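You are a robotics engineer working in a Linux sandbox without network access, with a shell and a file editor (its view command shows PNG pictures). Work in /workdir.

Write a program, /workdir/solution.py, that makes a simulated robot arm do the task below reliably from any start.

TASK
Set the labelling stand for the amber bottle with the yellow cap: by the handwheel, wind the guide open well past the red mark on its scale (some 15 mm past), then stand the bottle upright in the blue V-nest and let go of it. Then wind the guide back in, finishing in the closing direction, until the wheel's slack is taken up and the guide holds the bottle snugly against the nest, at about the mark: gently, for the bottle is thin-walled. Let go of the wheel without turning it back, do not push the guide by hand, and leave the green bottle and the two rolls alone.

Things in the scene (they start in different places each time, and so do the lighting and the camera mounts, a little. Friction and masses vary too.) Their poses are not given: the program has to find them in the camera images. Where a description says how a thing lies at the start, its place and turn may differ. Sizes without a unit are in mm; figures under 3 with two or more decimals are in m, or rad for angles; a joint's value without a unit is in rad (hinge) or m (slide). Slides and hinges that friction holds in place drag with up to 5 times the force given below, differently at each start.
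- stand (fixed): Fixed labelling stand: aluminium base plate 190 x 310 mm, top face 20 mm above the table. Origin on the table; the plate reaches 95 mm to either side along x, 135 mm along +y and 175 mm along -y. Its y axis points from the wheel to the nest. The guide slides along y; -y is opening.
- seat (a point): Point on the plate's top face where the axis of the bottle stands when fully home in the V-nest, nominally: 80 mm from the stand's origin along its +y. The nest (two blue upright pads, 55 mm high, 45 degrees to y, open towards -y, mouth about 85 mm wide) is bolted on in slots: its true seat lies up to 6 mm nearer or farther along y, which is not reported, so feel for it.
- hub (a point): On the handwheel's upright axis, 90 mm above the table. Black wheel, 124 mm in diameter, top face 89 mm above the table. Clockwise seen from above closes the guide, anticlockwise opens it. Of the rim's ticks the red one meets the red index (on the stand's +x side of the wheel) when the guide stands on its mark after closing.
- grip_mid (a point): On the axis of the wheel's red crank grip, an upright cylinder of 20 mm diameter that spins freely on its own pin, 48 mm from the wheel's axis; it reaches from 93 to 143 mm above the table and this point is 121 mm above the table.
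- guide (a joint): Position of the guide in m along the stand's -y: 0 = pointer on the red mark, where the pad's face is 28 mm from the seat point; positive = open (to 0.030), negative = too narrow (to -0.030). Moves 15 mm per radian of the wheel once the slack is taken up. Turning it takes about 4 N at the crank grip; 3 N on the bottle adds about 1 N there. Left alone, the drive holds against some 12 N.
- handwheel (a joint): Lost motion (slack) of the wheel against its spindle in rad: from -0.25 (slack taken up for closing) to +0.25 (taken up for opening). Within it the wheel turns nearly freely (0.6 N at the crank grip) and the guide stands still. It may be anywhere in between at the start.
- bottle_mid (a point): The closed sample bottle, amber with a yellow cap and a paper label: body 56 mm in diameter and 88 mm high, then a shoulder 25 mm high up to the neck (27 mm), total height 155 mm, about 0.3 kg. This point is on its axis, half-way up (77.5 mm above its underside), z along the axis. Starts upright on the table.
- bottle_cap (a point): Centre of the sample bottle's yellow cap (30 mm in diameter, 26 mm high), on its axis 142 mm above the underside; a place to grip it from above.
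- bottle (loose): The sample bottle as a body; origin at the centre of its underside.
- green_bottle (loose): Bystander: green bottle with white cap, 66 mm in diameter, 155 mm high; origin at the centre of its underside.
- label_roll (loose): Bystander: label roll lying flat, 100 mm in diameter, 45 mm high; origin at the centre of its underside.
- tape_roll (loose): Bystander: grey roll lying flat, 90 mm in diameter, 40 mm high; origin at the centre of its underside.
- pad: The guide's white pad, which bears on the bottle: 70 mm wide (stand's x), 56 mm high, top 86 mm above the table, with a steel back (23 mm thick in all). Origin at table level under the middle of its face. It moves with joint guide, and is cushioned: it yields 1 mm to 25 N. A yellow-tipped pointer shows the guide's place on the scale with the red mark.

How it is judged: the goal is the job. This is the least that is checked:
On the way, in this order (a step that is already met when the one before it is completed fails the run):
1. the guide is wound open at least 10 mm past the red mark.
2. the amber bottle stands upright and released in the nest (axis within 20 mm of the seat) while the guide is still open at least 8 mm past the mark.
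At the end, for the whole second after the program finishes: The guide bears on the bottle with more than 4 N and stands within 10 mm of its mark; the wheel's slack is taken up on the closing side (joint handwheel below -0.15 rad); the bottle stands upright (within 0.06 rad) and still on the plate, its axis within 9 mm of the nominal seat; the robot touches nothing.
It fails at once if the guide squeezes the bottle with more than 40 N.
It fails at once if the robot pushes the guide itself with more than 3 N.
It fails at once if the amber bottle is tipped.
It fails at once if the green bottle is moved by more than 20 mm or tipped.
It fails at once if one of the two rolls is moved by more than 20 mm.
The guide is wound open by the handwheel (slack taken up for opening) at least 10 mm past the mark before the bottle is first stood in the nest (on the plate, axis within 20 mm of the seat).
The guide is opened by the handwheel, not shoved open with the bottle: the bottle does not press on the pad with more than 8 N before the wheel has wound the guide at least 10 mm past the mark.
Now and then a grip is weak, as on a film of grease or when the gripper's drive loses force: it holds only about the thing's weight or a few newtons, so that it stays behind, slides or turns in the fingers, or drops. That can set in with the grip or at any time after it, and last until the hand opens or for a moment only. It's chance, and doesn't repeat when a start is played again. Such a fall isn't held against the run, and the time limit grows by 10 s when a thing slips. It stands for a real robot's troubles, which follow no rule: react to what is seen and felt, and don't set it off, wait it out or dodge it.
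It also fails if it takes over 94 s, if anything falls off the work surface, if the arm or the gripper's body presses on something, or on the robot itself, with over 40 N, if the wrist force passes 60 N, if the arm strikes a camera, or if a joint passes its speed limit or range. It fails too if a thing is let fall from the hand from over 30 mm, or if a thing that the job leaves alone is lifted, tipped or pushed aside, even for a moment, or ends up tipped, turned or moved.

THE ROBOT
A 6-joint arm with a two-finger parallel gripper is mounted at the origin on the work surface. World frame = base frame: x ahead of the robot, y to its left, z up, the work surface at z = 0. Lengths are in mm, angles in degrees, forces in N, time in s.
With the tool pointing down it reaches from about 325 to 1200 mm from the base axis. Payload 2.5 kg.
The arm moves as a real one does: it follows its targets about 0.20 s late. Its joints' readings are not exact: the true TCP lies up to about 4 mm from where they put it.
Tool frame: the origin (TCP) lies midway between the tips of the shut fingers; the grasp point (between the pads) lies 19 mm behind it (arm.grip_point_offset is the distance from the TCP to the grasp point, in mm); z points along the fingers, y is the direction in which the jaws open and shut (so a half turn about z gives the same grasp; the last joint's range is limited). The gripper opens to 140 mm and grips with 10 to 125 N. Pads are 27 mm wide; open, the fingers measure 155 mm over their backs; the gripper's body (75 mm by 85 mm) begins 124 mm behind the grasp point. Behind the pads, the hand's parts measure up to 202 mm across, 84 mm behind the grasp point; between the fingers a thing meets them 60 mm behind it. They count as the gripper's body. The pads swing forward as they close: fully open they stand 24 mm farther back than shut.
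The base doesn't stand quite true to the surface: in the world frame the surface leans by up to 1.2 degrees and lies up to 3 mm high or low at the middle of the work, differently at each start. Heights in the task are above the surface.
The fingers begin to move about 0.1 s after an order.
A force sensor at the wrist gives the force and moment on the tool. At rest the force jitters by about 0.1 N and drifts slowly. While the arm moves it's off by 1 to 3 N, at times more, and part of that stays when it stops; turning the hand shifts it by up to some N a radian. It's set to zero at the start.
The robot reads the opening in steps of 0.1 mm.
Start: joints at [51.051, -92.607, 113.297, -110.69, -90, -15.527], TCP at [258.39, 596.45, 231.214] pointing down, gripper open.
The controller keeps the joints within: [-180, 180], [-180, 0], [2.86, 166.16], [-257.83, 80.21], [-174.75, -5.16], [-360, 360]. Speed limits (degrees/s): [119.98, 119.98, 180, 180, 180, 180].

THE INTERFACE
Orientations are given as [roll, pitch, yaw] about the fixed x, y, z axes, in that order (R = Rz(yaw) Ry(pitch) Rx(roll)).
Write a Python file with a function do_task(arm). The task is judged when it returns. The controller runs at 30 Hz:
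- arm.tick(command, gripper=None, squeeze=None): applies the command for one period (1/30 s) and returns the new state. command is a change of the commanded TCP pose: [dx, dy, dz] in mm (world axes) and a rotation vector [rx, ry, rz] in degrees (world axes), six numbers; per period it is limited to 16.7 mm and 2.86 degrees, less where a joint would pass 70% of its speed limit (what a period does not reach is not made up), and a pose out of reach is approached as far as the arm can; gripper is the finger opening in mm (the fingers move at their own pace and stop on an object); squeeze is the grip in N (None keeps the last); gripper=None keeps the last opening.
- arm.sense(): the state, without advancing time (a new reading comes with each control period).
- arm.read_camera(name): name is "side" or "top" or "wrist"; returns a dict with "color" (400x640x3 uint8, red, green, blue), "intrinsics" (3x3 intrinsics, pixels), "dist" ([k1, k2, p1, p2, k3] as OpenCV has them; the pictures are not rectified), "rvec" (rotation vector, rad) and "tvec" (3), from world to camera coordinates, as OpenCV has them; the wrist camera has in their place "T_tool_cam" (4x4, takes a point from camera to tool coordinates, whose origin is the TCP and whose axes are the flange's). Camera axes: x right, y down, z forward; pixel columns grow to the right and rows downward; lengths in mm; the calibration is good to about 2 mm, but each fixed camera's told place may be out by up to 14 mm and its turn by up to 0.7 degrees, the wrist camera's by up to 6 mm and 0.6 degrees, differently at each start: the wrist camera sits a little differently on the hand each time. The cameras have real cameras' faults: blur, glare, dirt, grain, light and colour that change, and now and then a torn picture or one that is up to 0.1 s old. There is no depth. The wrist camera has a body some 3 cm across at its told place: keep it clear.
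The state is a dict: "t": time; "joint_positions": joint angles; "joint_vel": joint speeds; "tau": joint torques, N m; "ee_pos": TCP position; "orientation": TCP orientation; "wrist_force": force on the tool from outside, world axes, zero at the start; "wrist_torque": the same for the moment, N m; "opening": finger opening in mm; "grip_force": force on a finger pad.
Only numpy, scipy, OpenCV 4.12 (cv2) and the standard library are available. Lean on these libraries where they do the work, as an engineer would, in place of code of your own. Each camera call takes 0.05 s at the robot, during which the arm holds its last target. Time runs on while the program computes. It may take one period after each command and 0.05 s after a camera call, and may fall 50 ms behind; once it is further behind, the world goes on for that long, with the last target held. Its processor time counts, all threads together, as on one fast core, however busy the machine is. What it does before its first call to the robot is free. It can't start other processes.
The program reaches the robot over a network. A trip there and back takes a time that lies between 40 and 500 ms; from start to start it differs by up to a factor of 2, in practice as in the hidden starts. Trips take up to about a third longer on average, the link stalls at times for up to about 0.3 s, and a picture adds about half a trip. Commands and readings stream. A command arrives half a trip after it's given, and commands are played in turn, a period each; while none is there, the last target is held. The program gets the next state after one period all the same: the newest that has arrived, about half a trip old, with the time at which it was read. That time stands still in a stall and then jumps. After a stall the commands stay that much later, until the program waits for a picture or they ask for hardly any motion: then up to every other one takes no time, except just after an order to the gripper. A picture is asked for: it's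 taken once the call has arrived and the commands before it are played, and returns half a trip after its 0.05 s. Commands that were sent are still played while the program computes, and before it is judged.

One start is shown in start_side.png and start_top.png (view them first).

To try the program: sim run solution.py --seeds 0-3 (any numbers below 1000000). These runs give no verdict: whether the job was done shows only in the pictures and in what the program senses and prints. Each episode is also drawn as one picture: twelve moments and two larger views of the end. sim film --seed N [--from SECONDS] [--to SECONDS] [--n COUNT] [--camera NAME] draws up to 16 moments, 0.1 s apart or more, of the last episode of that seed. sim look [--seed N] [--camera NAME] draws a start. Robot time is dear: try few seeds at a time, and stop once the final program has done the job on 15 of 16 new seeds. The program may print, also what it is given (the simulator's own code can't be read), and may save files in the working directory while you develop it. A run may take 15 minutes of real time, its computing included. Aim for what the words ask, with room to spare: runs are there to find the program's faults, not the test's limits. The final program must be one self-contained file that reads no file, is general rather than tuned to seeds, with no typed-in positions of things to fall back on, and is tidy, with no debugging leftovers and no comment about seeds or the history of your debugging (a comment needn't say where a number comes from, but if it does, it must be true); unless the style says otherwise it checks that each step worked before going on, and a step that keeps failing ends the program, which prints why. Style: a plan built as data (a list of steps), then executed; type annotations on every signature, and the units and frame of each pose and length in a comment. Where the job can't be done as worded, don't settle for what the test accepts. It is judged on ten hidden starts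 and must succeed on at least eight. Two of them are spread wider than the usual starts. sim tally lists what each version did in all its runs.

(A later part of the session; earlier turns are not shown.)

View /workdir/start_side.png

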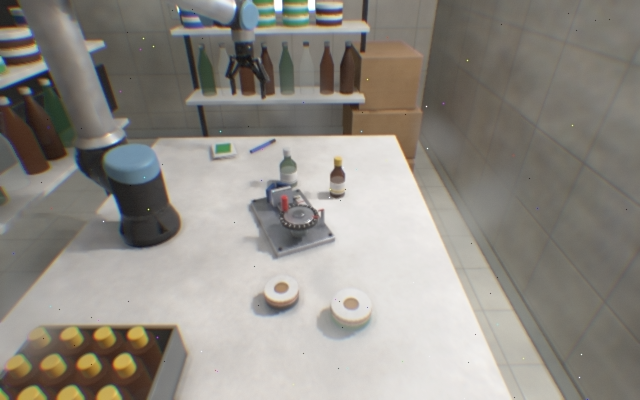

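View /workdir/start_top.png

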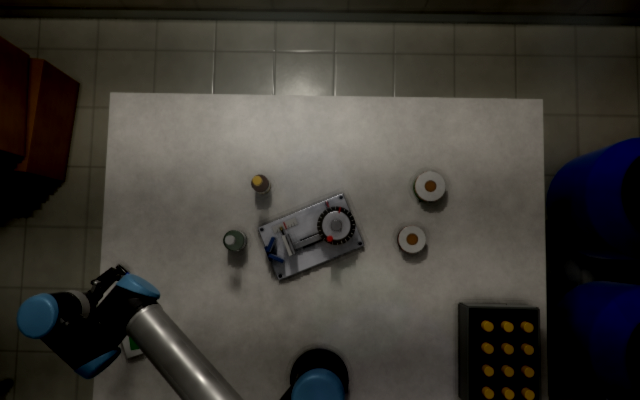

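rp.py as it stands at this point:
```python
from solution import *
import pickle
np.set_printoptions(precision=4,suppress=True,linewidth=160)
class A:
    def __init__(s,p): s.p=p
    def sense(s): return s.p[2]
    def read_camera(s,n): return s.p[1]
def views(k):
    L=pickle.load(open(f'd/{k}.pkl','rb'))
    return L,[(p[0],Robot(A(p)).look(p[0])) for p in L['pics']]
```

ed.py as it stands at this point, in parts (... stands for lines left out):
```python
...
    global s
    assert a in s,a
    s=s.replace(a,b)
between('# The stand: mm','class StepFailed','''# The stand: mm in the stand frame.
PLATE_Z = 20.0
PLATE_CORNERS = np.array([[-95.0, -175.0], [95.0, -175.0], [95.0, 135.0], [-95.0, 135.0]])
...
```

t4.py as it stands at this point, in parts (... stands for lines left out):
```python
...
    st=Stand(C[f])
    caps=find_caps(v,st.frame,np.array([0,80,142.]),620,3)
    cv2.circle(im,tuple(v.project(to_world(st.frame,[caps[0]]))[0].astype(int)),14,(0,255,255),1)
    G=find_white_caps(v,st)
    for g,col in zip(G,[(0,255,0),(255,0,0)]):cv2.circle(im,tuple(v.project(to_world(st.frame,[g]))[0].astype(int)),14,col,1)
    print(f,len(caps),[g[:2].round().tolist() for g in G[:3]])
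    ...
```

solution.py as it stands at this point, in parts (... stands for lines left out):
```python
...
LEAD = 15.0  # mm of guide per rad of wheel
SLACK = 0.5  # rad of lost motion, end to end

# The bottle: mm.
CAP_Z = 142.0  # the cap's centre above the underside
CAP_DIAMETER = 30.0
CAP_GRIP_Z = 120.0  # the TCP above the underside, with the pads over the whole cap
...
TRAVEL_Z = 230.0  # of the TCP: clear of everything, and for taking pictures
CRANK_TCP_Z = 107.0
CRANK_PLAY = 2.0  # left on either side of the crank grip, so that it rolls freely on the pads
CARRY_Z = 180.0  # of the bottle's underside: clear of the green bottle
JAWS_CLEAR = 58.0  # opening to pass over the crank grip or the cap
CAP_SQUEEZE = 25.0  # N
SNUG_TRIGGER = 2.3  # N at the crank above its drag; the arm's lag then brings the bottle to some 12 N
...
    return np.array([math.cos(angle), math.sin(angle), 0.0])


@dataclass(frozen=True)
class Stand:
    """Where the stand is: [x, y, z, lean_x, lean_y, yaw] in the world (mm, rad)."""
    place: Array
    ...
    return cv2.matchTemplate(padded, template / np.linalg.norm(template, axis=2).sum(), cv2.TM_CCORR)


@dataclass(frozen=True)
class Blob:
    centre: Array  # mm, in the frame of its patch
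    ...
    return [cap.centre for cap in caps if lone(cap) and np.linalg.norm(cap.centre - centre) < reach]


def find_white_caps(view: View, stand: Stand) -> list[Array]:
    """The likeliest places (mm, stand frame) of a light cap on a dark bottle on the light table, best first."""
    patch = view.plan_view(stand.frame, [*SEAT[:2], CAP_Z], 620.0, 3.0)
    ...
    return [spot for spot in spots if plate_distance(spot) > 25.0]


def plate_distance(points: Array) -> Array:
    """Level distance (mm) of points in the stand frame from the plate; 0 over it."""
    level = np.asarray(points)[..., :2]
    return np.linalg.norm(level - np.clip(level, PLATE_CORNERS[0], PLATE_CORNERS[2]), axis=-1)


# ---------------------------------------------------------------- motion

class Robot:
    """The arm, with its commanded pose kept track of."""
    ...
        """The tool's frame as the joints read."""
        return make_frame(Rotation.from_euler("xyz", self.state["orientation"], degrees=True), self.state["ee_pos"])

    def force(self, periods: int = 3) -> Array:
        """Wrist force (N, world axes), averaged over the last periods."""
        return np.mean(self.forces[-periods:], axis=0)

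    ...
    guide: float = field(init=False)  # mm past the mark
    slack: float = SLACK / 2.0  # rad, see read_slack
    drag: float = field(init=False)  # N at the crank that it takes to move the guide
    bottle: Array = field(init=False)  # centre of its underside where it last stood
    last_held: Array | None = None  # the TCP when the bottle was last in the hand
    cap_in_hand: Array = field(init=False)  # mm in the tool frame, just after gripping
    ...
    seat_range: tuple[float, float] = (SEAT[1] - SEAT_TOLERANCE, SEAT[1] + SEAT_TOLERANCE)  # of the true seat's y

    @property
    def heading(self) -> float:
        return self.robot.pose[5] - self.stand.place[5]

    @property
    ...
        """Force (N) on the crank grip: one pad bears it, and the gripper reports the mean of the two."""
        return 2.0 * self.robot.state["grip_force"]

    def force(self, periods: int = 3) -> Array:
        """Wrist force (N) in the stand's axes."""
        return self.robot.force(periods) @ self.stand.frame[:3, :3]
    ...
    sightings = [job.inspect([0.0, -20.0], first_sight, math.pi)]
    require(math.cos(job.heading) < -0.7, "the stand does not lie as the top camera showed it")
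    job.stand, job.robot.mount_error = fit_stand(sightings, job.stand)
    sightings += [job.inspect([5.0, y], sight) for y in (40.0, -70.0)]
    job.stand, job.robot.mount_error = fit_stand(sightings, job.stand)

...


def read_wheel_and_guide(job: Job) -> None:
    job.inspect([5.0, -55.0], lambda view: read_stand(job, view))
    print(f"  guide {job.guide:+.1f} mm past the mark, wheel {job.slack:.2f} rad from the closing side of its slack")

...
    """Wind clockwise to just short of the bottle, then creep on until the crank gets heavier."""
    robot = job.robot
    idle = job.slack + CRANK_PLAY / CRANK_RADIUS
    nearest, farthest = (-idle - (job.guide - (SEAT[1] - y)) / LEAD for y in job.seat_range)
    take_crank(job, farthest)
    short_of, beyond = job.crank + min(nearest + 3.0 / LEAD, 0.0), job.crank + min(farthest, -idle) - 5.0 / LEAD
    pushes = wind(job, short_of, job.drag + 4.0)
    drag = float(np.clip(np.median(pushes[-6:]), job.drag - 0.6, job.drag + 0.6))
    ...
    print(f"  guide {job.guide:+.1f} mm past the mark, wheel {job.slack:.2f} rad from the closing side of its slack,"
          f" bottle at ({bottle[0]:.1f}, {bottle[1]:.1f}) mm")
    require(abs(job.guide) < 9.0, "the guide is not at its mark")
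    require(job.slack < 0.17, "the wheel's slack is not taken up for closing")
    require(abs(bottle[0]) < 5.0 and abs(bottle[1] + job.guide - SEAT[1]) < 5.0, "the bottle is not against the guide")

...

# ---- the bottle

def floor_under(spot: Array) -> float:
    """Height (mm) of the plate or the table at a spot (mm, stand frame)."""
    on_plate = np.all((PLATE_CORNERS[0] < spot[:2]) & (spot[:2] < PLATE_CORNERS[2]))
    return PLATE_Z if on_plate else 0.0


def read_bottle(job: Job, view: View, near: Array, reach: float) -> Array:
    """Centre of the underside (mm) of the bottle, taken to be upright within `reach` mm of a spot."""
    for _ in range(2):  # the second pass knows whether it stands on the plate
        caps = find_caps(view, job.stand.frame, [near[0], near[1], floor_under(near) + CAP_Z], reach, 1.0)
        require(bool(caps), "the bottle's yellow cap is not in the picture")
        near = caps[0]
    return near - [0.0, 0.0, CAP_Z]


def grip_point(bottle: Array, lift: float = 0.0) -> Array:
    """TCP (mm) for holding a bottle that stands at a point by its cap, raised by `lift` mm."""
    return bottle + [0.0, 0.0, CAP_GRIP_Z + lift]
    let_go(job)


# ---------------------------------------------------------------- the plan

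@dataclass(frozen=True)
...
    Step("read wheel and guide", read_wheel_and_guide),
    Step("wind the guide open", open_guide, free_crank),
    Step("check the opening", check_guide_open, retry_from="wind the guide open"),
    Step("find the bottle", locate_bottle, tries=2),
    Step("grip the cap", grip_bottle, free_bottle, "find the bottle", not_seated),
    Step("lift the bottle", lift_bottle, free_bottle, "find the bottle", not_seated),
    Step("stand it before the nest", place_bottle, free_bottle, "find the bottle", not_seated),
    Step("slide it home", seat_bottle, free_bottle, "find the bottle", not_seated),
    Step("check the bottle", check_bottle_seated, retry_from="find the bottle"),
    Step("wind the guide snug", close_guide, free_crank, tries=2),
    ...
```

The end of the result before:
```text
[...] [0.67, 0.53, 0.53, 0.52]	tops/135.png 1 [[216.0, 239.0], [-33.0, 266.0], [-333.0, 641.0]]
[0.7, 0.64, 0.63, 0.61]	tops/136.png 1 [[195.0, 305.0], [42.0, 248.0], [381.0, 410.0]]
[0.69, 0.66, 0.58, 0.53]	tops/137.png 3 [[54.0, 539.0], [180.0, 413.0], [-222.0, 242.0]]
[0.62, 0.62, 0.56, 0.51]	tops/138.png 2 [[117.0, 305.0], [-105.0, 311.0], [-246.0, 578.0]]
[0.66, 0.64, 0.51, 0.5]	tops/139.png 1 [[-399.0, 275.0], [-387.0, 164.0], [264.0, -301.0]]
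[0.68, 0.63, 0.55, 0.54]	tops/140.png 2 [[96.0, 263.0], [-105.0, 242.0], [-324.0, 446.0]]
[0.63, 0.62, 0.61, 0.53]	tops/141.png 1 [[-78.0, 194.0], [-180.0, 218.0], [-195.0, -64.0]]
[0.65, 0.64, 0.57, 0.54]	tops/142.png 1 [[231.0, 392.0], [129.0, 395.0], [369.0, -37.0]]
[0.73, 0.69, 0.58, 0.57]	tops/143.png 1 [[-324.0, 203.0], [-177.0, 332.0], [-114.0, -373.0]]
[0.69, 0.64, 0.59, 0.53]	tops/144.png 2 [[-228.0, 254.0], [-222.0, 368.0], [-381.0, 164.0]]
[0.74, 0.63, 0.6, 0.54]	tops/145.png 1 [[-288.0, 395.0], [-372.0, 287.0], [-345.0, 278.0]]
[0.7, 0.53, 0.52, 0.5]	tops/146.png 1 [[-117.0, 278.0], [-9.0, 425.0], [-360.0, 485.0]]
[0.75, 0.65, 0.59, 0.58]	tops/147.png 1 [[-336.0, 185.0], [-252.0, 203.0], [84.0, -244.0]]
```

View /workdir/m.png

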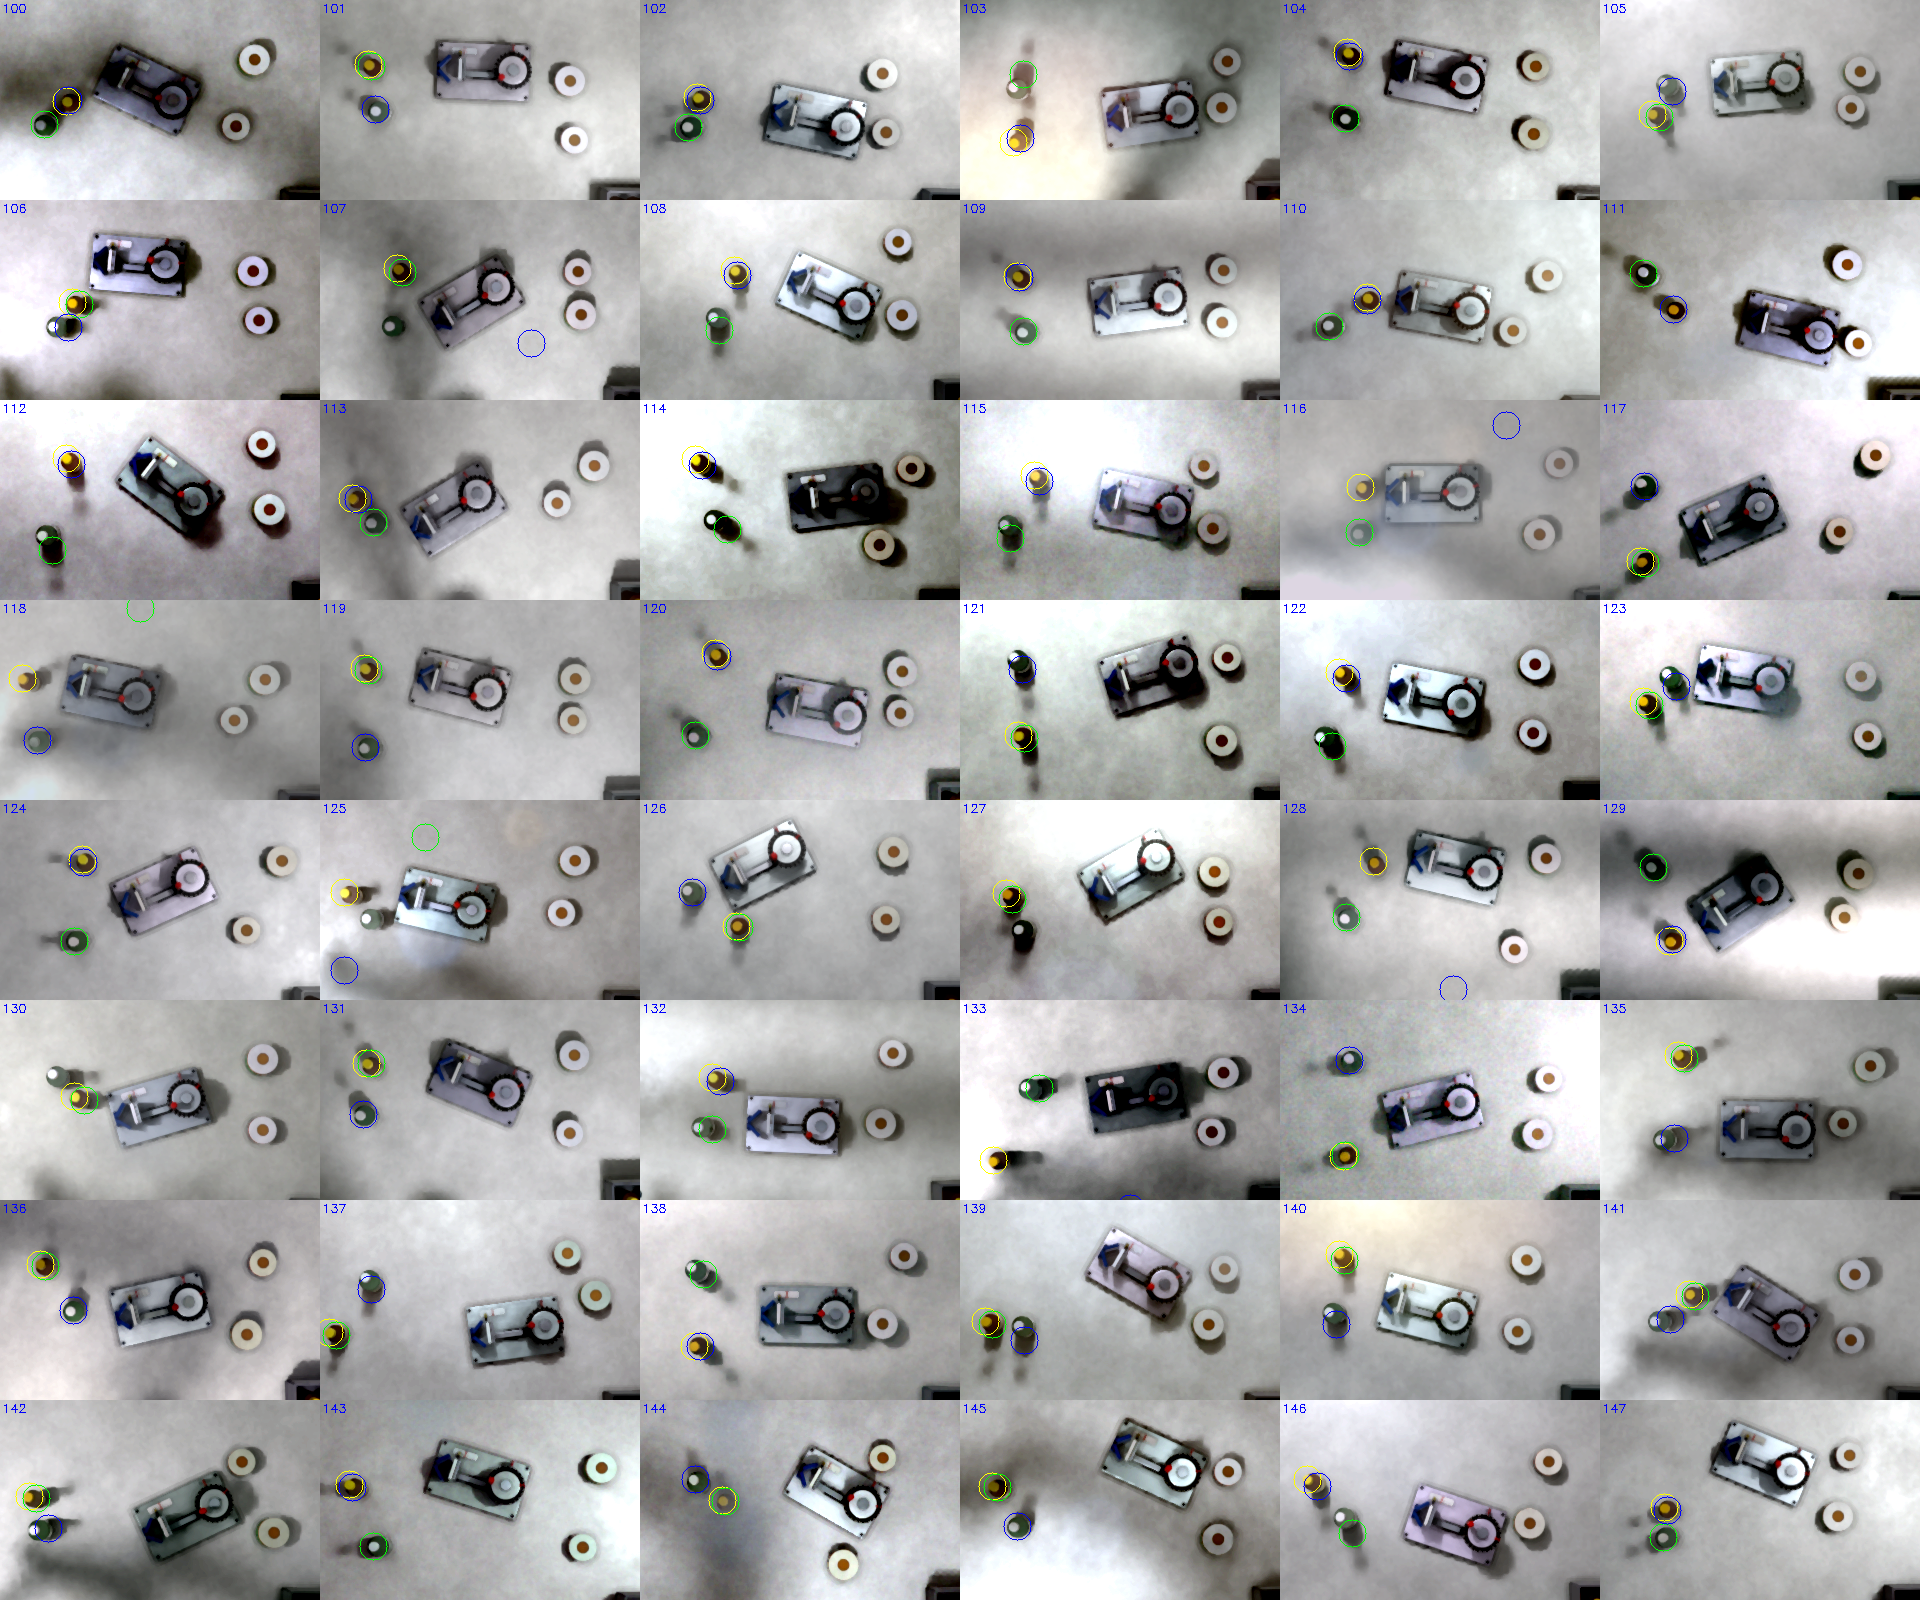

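```bash
cd /workdir; cat > ed5.py <<'E'
exec(open('ed.py').read().split("between('# The stand")[0])
between('def find_white_caps','# ---------------------------------------------------------------- motion','''def find_bottles(view: View, stand: Stand) -> list[Array]:
    """Likely places (mm, stand frame) of bottles of any colour beside the plate, best first:
    from above, a bottle is a dark ring on the light table."""
    patch = view.plan_view(stand.frame, [*SEAT[:2], CAP_Z], SEARCH_RADIUS, 3.0)
    light = np.log(patch.image.min(axis=2) + 0.2)
    radius = patch.radii(48.0)
    template = cv2.GaussianBlur(((radius < 15.0) | (radius > 34.0)).astype(np.float32), (0, 0), 1.0)
    likeness = cv2.matchTemplate(light, template, cv2.TM_CCOEFF_NORMED)
    contrast = cv2.matchTemplate(light, template, cv2.TM_CCOEFF) / (template.var() * template.size)
    score = likeness * np.clip(contrast / 0.2, 0.0, 1.0)
    rows, columns = np.nonzero((score == ndimage.maximum_filter(score, 15)) & (score > 0.3))
    half = len(template) // 2
    spots = [patch.point(columns[i] + half, rows[i] + half) for i in np.argsort(-score[rows, columns])]
    return [spot for spot in spots if plate_distance(spot) > 25.0 and np.linalg.norm(spot - SEAT) < SEARCH_RADIUS]


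def read_cap_rim(view: View, tool_frame: Array) -> float:
    """Tool x (mm) at which the camera, looking from +x, sees the far rim of the held cap against the
    plane of the cap's top."""
    reach, scale = 40.0, 0.25
    patch = view.plan_view(tool_frame, [0.0, 0.0, CAP_GRIP_Z - BOTTLE_HEIGHT], reach, scale)
    middle, band = round(reach / scale), round(6.0 / scale)
    profile = yellowness(patch.image)[middle - band:middle + band].mean(axis=0)
    require(profile.max() > 0.12, "the cap is not seen between the fingers")
    runs, _ = ndimage.label(profile > 0.35 * profile.max())
    return patch.point(np.argmax(runs == runs[profile.argmax()]), middle)[0]


# ---------------------------------------------------------------- route

def plan_route(start: Array, goal: Array, green: Array) -> list[Array] | None:
    """Waypoints (x, y in mm, stand frame) from the start over the table to a place beside the plate from
    which the bottle can be lifted across to the goal, all clear of the green bottle. None if there are none."""
    start, goal, green = start[:2], goal[:2], green[:2]
    plate_margin = BOTTLE_RADIUS + 12.0
    green_margin = min(BOTTLE_RADIUS + GREEN_RADIUS + 28.0, *(np.linalg.norm(green - end) - 2.0 for end in (start, goal)))
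    side, end = PLATE_CORNERS[2] + plate_margin + 1.0
    stops = [start, *([x, end] for x in np.linspace(-side, side, 13)),
             *([x, y] for x in (-side, side) for y in np.linspace(goal[1], end, 5))]
    bends = [start, *(green + 115.0 * direction(angle)[:2] for angle in np.linspace(0.0, math.tau, 16, endpoint=False))]
    best_cost, best = math.inf, None
    for bend, stop in itertools.product(bends, np.array(stops)):
        cost = np.linalg.norm(bend - start) + np.linalg.norm(stop - bend) + 5.0 * np.linalg.norm(goal - stop)
        if cost >= best_cost:
            continue
        low = np.vstack([np.linspace(start, bend, 30), np.linspace(bend, stop, 30)])
        whole = np.vstack([low, np.linspace(stop, goal, 30)])
        if (plate_distance(low).min() >= min(plate_margin, plate_distance(start) - 0.1)
                and np.linalg.norm(whole - green, axis=1).min() >= green_margin):
            best_cost, best = cost, [point for point in (bend, stop) if np.linalg.norm(point - start) > 1.0]
    return best


''')
rep('''@dataclass(frozen=True)
class Stand:''','''def plate_distance(points: Array) -> Array:
    """Level distance (mm) from the plate of points in the stand frame; 0 over it."""
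    level = np.asarray(points)[..., :2]
    return np.linalg.norm(level - np.clip(level, PLATE_CORNERS[0], PLATE_CORNERS[2]), axis=-1)


@dataclass(frozen=True)
class Stand:''')
rep('''# The bottle: mm.
''','''# The bottles: mm.
BOTTLE_RADIUS = 28.0
BOTTLE_HEIGHT = 155.0
GREEN_RADIUS = 33.0
GREEN_SEEN_Z = 100.0  # the green bottle's shoulder
''')
rep('''CARRY_Z = 180.0  # of the bottle's underside: clear of the green bottle
''','''SEARCH_RADIUS = 620.0  # about the seat, for the bottles
LOW_Z = 12.0  # of the carried bottle's underside: just off the table, where a drop does no harm
OVER_STAND_Z = 98.0  # the same, clear of the nest and the guide
OVER_ALL_Z = 180.0  # the same, clear of the green bottle too
''')
between('    bottle: Array = field','    @property\n    def heading','''    green: Array | None = None  # the green bottle, if it was found
    bottle: Array = field(init=False)  # centre of the amber bottle's underside where it stands, or can be put back
    last_held: Array | None = None  # the TCP when the bottle was last in the hand
    cap_rim: float = field(init=False)  # mm in the tool frame just after gripping, see read_cap_rim
    route: list[Array] = field(init=False)  # see plan_route
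    crossing_z: float = field(init=False)  # of the bottle's underside from the end of the route to the nest
    seated: bool = False

''')
rep('''    def force(self, periods: int = 3) -> Array:
        """Wrist force (N) in the stand's''','''    @property
    def landing(self) -> Array:
        """Where to stand the bottle: midway between the open guide and the nearest that the nest can be."""
        return SEAT - [0.0, (self.guide + SEAT_TOLERANCE) / 2.0, 0.0]

    def force(self, periods: int = 3) -> Array:
        """Wrist force (N) in the stand's''')
rep('for y in (40.0, -70.0)]','for y in (45.0, -60.0)]')
rep('job.inspect([5.0, -55.0]','job.inspect([5.0, -60.0]')
rep("for y in job.seat_range)","for y in (job.bottle[1], SEAT[1] + SEAT_TOLERANCE))")
rep("nearest + 3.0 / LEAD","nearest + 2.5 / LEAD")
rep("job.slack < 0.17","job.slack < 0.2")
between('def floor_under','def read_bottle','')
rep('''        caps = find_caps(view, job.stand.frame, [near[0], near[1], floor_under(near) + CAP_Z], reach, 1.0)''','''        floor = PLATE_Z if plate_distance(near) == 0.0 else 0.0
        caps = find_caps(view, job.stand.frame, [near[0], near[1], floor + CAP_Z], reach, 1.0)''')
between('def grip_point','# ---------------------------------------------------------------- the plan','''def grip_point(spot: Array, height: float) -> Array:
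    """TCP (mm) that holds the bottle by its cap over a spot (x, y), with its underside at a height."""
    return np.array([spot[0], spot[1], height + CAP_GRIP_Z])


def overview_caps(job: Job) -> list[Array]:
    """Where (mm) the top camera saw yellow caps at the start."""
    return find_caps(job.overview, job.stand.frame, [*SEAT[:2], CAP_Z], SEARCH_RADIUS, 3.0)


def locate_green(job: Job) -> None:
    """Look at the likely places; if it is at none, the amber bottle is carried high enough to clear it anywhere."""
    amber = overview_caps(job)[:1]
    spots = [spot for spot in find_bottles(job.overview, job.stand)
             if all(np.linalg.norm(spot - cap) > 55.0 for cap in amber)]
    job.robot.tick(job.robot.pose, JAWS_CLEAR)
    for spot in spots[:2]:
        patch = job.look_down(spot).plan_view(job.stand.frame, [*spot[:2], GREEN_SEEN_Z], 130.0, 1.5)
        for blob in patch.blobs(greenness, least_width=4.0):
            print('green', spot, blob)
            if blob.strength > 0.15 and 900.0 < blob.area < 6000.0:
                job.green = blob.centre
                return
    print("  not found")


def locate_bottle(job: Job) -> None:
    """Look over the likely places; a second picture from aside shows whether the cap is at its upright height."""
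    for spot in overview_caps(job)[:2] if job.last_held is None else [job.last_held, job.bottle]:
        with contextlib.suppress(StepFailed):
            bottle = read_bottle(job, job.look_down(spot), spot, 200.0)
            if np.linalg.norm((bottle - spot)[:2]) > 40.0:
                bottle = read_bottle(job, job.look_down(bottle), bottle, 100.0)
            job.go(grip_point(bottle, bottle[2] + 65.0))
            job.robot.settle()
            print('bottle', spot, bottle, read_bottle(job, job.robot.look("wrist"), bottle, 8.0))
            job.bottle = bottle
            job.seated = np.linalg.norm(bottle - SEAT) < 20.0
            return
    raise StepFailed("no upright bottle with a yellow cap was found")


def choose_route(job: Job) -> None:
    route = None if job.green is None else plan_route(job.bottle, job.landing, job.green)
    on_plate = job.bottle[2] > 0.0
    job.route = [] if route is None or on_plate else route
    job.crossing_z = OVER_ALL_Z if route is None else OVER_STAND_Z
    print('route', job.route, job.crossing_z)


def cap_slide(job: Job) -> float:
    """How far (mm) the cap has slid down the fingers; the camera looks from aside, so it appears to shift."""
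    require(job.holding, "the bottle slipped out of the fingers")
    rim = read_cap_rim(job.robot.look("wrist"), job.robot.tool_frame)
    depth = CAP_GRIP_Z - BOTTLE_HEIGHT - job.camera_offset[2]
    print('slide', (rim - job.cap_rim) * depth / (job.camera_offset[0] - rim), job.robot.state['grip_force'])
    return (rim - job.cap_rim) * depth / (job.camera_offset[0] - rim)


def check_grip(job: Job) -> None:
    job.robot.settle()
    require(abs(cap_slide(job)) < 4.0, "the bottle slides in the fingers")
    require(job.robot.state["grip_force"] > 0.7 * CAP_SQUEEZE, "the grip is weak")


def carry(job: Job, tcp: Array, speed: float, wary: bool = False) -> None:
    """Move the bottle to a TCP (mm) at a top speed (mm/s). Stop at once if it leaves the fingers or meets
    something, and if `wary` also at any change in the grip or in the weight that is felt."""
    rest, grip = job.force(), job.robot.state["grip_force"]

    def trouble() -> bool:
        if job.holding:
            job.last_held = job.tcp
        change = job.force(4) - rest
        unsure = abs(job.robot.state["grip_force"] - grip) > 2.0 or change[2] > 2.5
        return not job.holding or np.linalg.norm(change[:2]) > 7.0 or (wary and unsure)
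    if job.go(tcp, speed, trouble):
        job.go(job.tcp)
        raise StepFailed("the bottle slips or has met something" if job.holding else "the bottle left the fingers")


def grip_bottle(job: Job) -> None:
    """Grip the cap, raise the bottle a little and see that it comes along."""
    require(job.descend(job.bottle[2] + CAP_GRIP_Z, 110.0), "the fingers met something on the way down to the cap")
    job.robot.settle()
    job.robot.set_jaws(0.0, CAP_SQUEEZE)
    job.last_held = job.tcp
    require(job.holding, "the cap is not between the fingers")
    job.cap_rim = read_cap_rim(job.robot.look("wrist"), job.robot.tool_frame)
    carry(job, grip_point(job.bottle, job.bottle[2] + LOW_Z), 50.0)
    check_grip(job)


def bring_to_stand(job: Job) -> None:
    """Carry the bottle low over the table; wherever that ends, it can be put down there."""
    try:
        for waypoint in job.route:
            carry(job, grip_point(waypoint, LOW_Z), 190.0, wary=True)
    finally:
        job.bottle = np.r_[job.target[:2], job.bottle[2]]
    check_grip(job)


def set_down(job: Job, floor: float) -> None:
    """Lower the bottle until it stands on a floor of the given height (mm), allowing for how far it has slid."""
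    for clearance in (CAP_LENGTH_HELD, None):
        if clearance is None:
            job.robot.settle()
            clearance = 5.0 + 1.1 * max(cap_slide(job), 0.0)
        if job.target[2] > floor + CAP_GRIP_Z + clearance:
            require(job.descend(floor + CAP_GRIP_Z + clearance, 100.0), "the bottle met something on the way down")
    require(job.feel([0.0, 0.0, floor + CAP_GRIP_Z - 5.0 - job.target[2]]) is not None,
            "the bottle was not felt to touch down")


def place_bottle(job: Job) -> None:
    carry(job, grip_point(job.bottle, job.crossing_z), 220.0)
    carry(job, grip_point(job.landing, job.crossing_z), 220.0)
    job.robot.settle()
    set_down(job, PLATE_Z)
    print('standing', job.target)
    job.bottle = job.landing


def seat_bottle(job: Job) -> None:
    """Slide it, just off the plate, into the V until the nest is felt; stand it there and let go."""
    standing = job.target
    job.go(standing + [0.0, 0.0, 1.5])
    home = job.feel([0.0, SEAT[1] + SEAT_TOLERANCE + 4.0 - standing[1], 0.0])
    require(home is not None and job.holding, "the nest was not felt")
    print(f"  seat felt {home[1] - SEAT[1]:+.1f} mm from its nominal place")
    job.go([home[0], home[1] - 0.7, standing[2] + 0.3])
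    let_go(job)


def check_bottle_seated(job: Job) -> None:
    job.bottle = job.inspect([0.0, 75.0], lambda view: read_bottle(job, view, SEAT, 40.0))
    print('placed', job.bottle)
    job.seated = np.linalg.norm(job.bottle - SEAT) < 20.0
    require(job.seated, "the bottle does not stand in the nest")


def free_bottle(job: Job) -> None:
    """After a failure with the bottle: if it still hangs in the hand, stand it on its last safe spot. Let go."""
    job.robot.settle()
    with contextlib.suppress(StepFailed):
        if job.holding and job.target[2] > job.bottle[2] + CAP_GRIP_Z + 3.0:
            if np.linalg.norm((job.target - job.bottle)[:2]) > 20.0:
                job.go(grip_point(job.target, job.crossing_z), 150.0)
                job.go(grip_point(job.bottle, job.crossing_z), 150.0)
            set_down(job, job.bottle[2])
    let_go(job)


''')
rep('CAP_LENGTH_HELD','BOTTLE_HEIGHT - CAP_GRIP_Z')
between('    Step("find the bottle"','    Step("slide it home"','''    Step("find the green bottle", locate_green),
    Step("find the bottle", locate_bottle, tries=2),
    Step("choose a route", choose_route, needed=not_seated),
    Step("pick it up", grip_bottle, free_bottle, "find the bottle", not_seated, tries=4),
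    Step("bring it to the stand", bring_to_stand, free_bottle, "find the bottle", not_seated),
    Step("stand it before the nest", place_bottle, free_bottle, "find the bottle", not_seated),
''')
open('solution.py','w').write(s)
E
python3 ed5.py
sed -i 's/G=find_white_caps(v,st)/G=[g for g in find_bottles(v,st) if np.linalg.norm(g-caps[0])>55];t=time.process_time();print(plan_route(caps[0],np.array([0,69.]),G[0]),round(time.process_time()-t,3))/' t4.py; python3 t4.py | paste - -
cat > t6.py <<'E'
from rp import *
for k in (90877,10787,64106,93668,45436,44345):
    L,V=views(k);st=Stand(np.zeros(6))
    for p,(n,v) in zip(L['pics'],V):
        if n=='wrist' and p[2]['opening']>40 and p[2]['ee_pos'][1]>150 and p[2]['t']>5:
            c=v.frame[:3,3];print(k,[(b.centre[:2].round().tolist(),int(b.area),round(b.strength,2)) for b in v.plan_view(st.frame,[c[0],c[1],100],200,1.5).blobs(greenness,4)][:4])
E
python3 t6.py
```

View /workdir/m.png

```text
[array([-22.6667, 176.    ])] 0.003	tops/100.png 1 [[-264.0, 203.0], [-207.0, 338.0], [-504.0, -205.0]]
[array([  0., 176.])] 0.003	tops/101.png 1 [[-132.0, 317.0], [-207.0, -271.0], [-546.0, 29.0]]
[array([  0., 176.])] 0.003	tops/102.png 1 [[-108.0, 365.0], [-510.0, 80.0], [-12.0, -211.0]]
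[array([  0., 176.])] 0.003	tops/103.png 1 [[171.0, 362.0], [-375.0, 149.0], [54.0, -259.0]]
[array([  0., 176.])] 0.003	tops/104.png 2 [[-204.0, 224.0], [84.0, -289.0], [-123.0, -313.0]]
[array([-142.,  248.]), array([-90.6667, 176.    ])] 0.013	tops/105.png 1 [[-27.0, 248.0], [-321.0, 545.0], [-501.0, 50.0]]
[array([-113.,  176.]), array([-22.6667, 176.    ])] 0.003	tops/106.png 3 [[-228.0, 176.0], [-555.0, 116.0], [-465.0, -10.0]]
[array([136.  ,  95.75])] 0.003	tops/107.png 1 [[60.0, 230.0], [-408.0, 197.0], [-306.0, 515.0]]
[array([  0., 176.])] 0.003	tops/108.png 2 [[-246.0, 248.0], [210.0, -160.0], [-531.0, -199.0]]
[array([ 22.6667, 176.    ])] 0.003	tops/109.png 1 [[-51.0, 350.0], [-459.0, 173.0], [75.0, -268.0]]
[array([-22.6667, 176.    ])] 0.003	tops/110.png 1 [[-144.0, 305.0], [-51.0, -223.0], [-549.0, 14.0]]
[array([  0., 176.])] 0.003	tops/111.png 3 [[69.0, 461.0], [108.0, 590.0], [-354.0, -367.0]]
[array([-22.6667, 176.    ])] 0.003	tops/112.png 1 [[-402.0, 119.0], [90.0, -373.0], [276.0, 554.0]]
[array([168.3173, 130.6827]), array([136.  ,  95.75])] 0.006	tops/113.png 1 [[87.0, 212.0], [-414.0, 290.0], [-366.0, 179.0]]
[array([  0., 176.])] 0.003	tops/114.png 1 [[-93.0, 326.0], [-60.0, 371.0], [-342.0, -271.0]]
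[array([  0., 176.])] 0.003	tops/115.png 1 [[-195.0, 362.0], [126.0, -187.0], [-531.0, -64.0]]
[array([  0., 176.])] 0.003	tops/116.png 1 [[-135.0, 203.0], [-534.0, -91.0], [99.0, -439.0]]
[array([  0., 176.])] 0.003	tops/117.png 1 [[198.0, 194.0], [177.0, 236.0], [-183.0, -274.0]]
[array([  0., 176.])] 0.003	tops/118.png 1 [[-204.0, 158.0], [-192.0, 128.0], [-450.0, -223.0]]
[array([  0., 176.])] 0.003	tops/119.png 1 [[-273.0, 200.0], [9.0, -370.0], [-507.0, -151.0]]
[array([  0., 176.])] 0.003	tops/120.png 2 [[-165.0, 338.0], [57.0, -241.0], [-438.0, -73.0]]
[array([  0., 176.])] 0.003	tops/121.png 1 [[105.0, 371.0], [-474.0, -235.0], [-339.0, -178.0]]
[array([  0., 176.])] 0.003	tops/122.png 1 [[-219.0, 254.0], [-399.0, 464.0], [-66.0, -364.0]]
[array([-18.9914, 285.2461]), array([ 45.3333, 176.    ])] 0.008	tops/123.png 2 [[-63.0, 179.0], [-387.0, 539.0], [-156.0, -445.0]]
[array([ 22.6667, 176.    ])] 0.003	tops/124.png 1 [[-42.0, 299.0], [-210.0, -172.0], [-447.0, 275.0]]
[array([  0., 176.])] 0.003	tops/125.png 1 [[-414.0, -202.0], [-264.0, 239.0], [360.0, 311.0]]
[array([-136.  ,   95.75])] 0.004	tops/126.png 1 [[6.0, 215.0], [-522.0, 200.0], [-150.0, 557.0]]
[array([ 22.6667, 176.    ])] 0.003	tops/127.png 1 [[-15.0, 383.0], [24.0, 371.0], [-297.0, -142.0]]
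[array([-22.6667, 176.    ])] 0.003	tops/128.png 1 [[-237.0, 278.0], [-198.0, -232.0], [-204.0, 299.0]]
[array([  0., 176.])] 0.003	tops/129.png 1 [[228.0, 158.0], [-183.0, -259.0], [-252.0, 323.0]]
[array([ 22.6667, 176.    ])] 0.003	tops/130.png 1 [[-117.0, 611.0], [156.0, 236.0], [-462.0, 107.0]]
[array([  0., 176.])] 0.003	tops/131.png 1 [[-222.0, 281.0], [-189.0, 311.0], [-33.0, -310.0]]
[array([ 45.3333, 176.    ])] 0.003	tops/132.png 1 [[-36.0, 224.0], [-258.0, 467.0], [-372.0, 545.0]]
[array([  0., 176.])] 0.003	tops/133.png 1 [[84.0, 272.0], [-183.0, 644.0], [444.0, 224.0]]
[array([-22.6667, 176.    ])] 0.003	tops/134.png 1 [[192.0, 206.0], [183.0, 248.0], [12.0, -355.0]]
[array([ 22.6667, 176.    ])] 0.003	tops/135.png 1 [[-33.0, 266.0], [-240.0, 575.0], [-405.0, -28.0]]
[array([136.  ,  95.75])] 0.007	tops/136.png 1 [[42.0, 248.0], [75.0, 224.0], [-444.0, 59.0]]
[array([  0., 176.])] 0.003	tops/137.png 3 [[180.0, 413.0], [183.0, -202.0], [-351.0, 215.0]]
[array([  0., 176.])] 0.003	tops/138.png 2 [[117.0, 305.0], [-246.0, 578.0], [-402.0, 74.0]]
[array([-22.6667, 176.    ])] 0.003	tops/139.png 1 [[-387.0, 164.0], [105.0, -262.0], [-102.0, -328.0]]
[array([ 22.6667, 176.    ])] 0.003	tops/140.png 2 [[-105.0, 242.0], [-324.0, 446.0], [-387.0, -103.0]]
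[array([-22.6667, 176.    ])] 0.003	tops/141.png 1 [[-180.0, 218.0], [-525.0, 350.0], [-393.0, -163.0]]
[array([173.0086, 288.7539]), array([ 22.6667, 176.    ])] 0.005	tops/142.png 1 [[129.0, 395.0], [-378.0, 239.0], [-270.0, 614.0]]
[array([-22.6667, 176.    ])] 0.003	tops/143.png 1 [[-324.0, 203.0], [-114.0, -373.0], [-510.0, -223.0]]
[array([-22.6667, 176.    ])] 0.003	tops/144.png 2 [[-222.0, 368.0], [168.0, -70.0], [-504.0, -220.0]]
[array([-22.6667, 176.    ])] 0.003	tops/145.png 1 [[-372.0, 287.0], [-345.0, 278.0], [75.0, -244.0]]
[array([  0., 176.])] 0.003	tops/146.png 1 [[-117.0, 278.0], [-360.0, 485.0], [-357.0, -67.0]]
[array([-22.6667, 176.    ])] 0.003	tops/147.png 1 [[-336.0, 185.0], [84.0, -244.0], [-108.0, -268.0]]
90877 [([505.0, 245.0], 1881, 0.34), ([585.0, 284.0], 873, 0.25)]
10787 [([621.0, 322.0], 2353, 0.26), ([630.0, 190.0], 81, 0.19), ([425.0, 283.0], 81, 0.1), ([614.0, 86.0], 40, 0.1)]
10787 [([373.0, 317.0], 886, 0.26), ([175.0, 524.0], 18, 0.09)]
10787 [([576.0, 214.0], 1010, 0.3), ([620.0, 322.0], 2367, 0.25), ([629.0, 161.0], 144, 0.18), ([588.0, 102.0], 432, 0.12)]
64106 [([476.0, 299.0], 1764, 0.21), ([580.0, 288.0], 744, 0.12)]
64106 [([480.0, 293.0], 2358, 0.23), ([570.0, 294.0], 650, 0.11)]
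64106 [([479.0, 293.0], 2288, 0.23), ([570.0, 294.0], 654, 0.12)]
93668 [([622.0, 316.0], 524, 0.25)]
93668 [([628.0, 321.0], 459, 0.29)]
93668 [([627.0, 320.0], 495, 0.28)]
93668 [([619.0, 310.0], 920, 0.23)]
93668 [([628.0, 320.0], 483, 0.28)]
93668 [([626.0, 322.0], 436, 0.28)]
45436 [([475.0, 296.0], 2133, 0.44), ([517.0, 279.0], 216, 0.17), ([661.0, 221.0], 816, 0.16)]
45436 [([538.0, 270.0], 227, 0.3), ([647.0, 228.0], 895, 0.16)]
45436 [([538.0, 271.0], 258, 0.3), ([647.0, 228.0], 902, 0.17)]
45436 [([480.0, 294.0], 1768, 0.39), ([518.0, 277.0], 218, 0.18), ([659.0, 222.0], 805, 0.16)]
45436 [([538.0, 271.0], 245, 0.29), ([647.0, 228.0], 895, 0.16)]
45436 [([538.0, 270.0], 231, 0.32), ([647.0, 228.0], 911, 0.17)]
45436 [([480.0, 295.0], 1732, 0.4), ([517.0, 276.0], 211, 0.18), ([660.0, 222.0], 803, 0.16)]
45436 [([538.0, 271.0], 240, 0.31), ([648.0, 228.0], 906, 0.17)]
45436 [([538.0, 271.0], 245, 0.3), ([647.0, 228.0], 911, 0.17)]
44345 [([408.0, 316.0], 193, 0.26), ([519.0, 297.0], 654, 0.1)]
44345 [([413.0, 317.0], 207, 0.33), ([501.0, 297.0], 348, 0.1)]
44345 [([413.0, 317.0], 207, 0.34), ([499.0, 298.0], 328, 0.1)]
```

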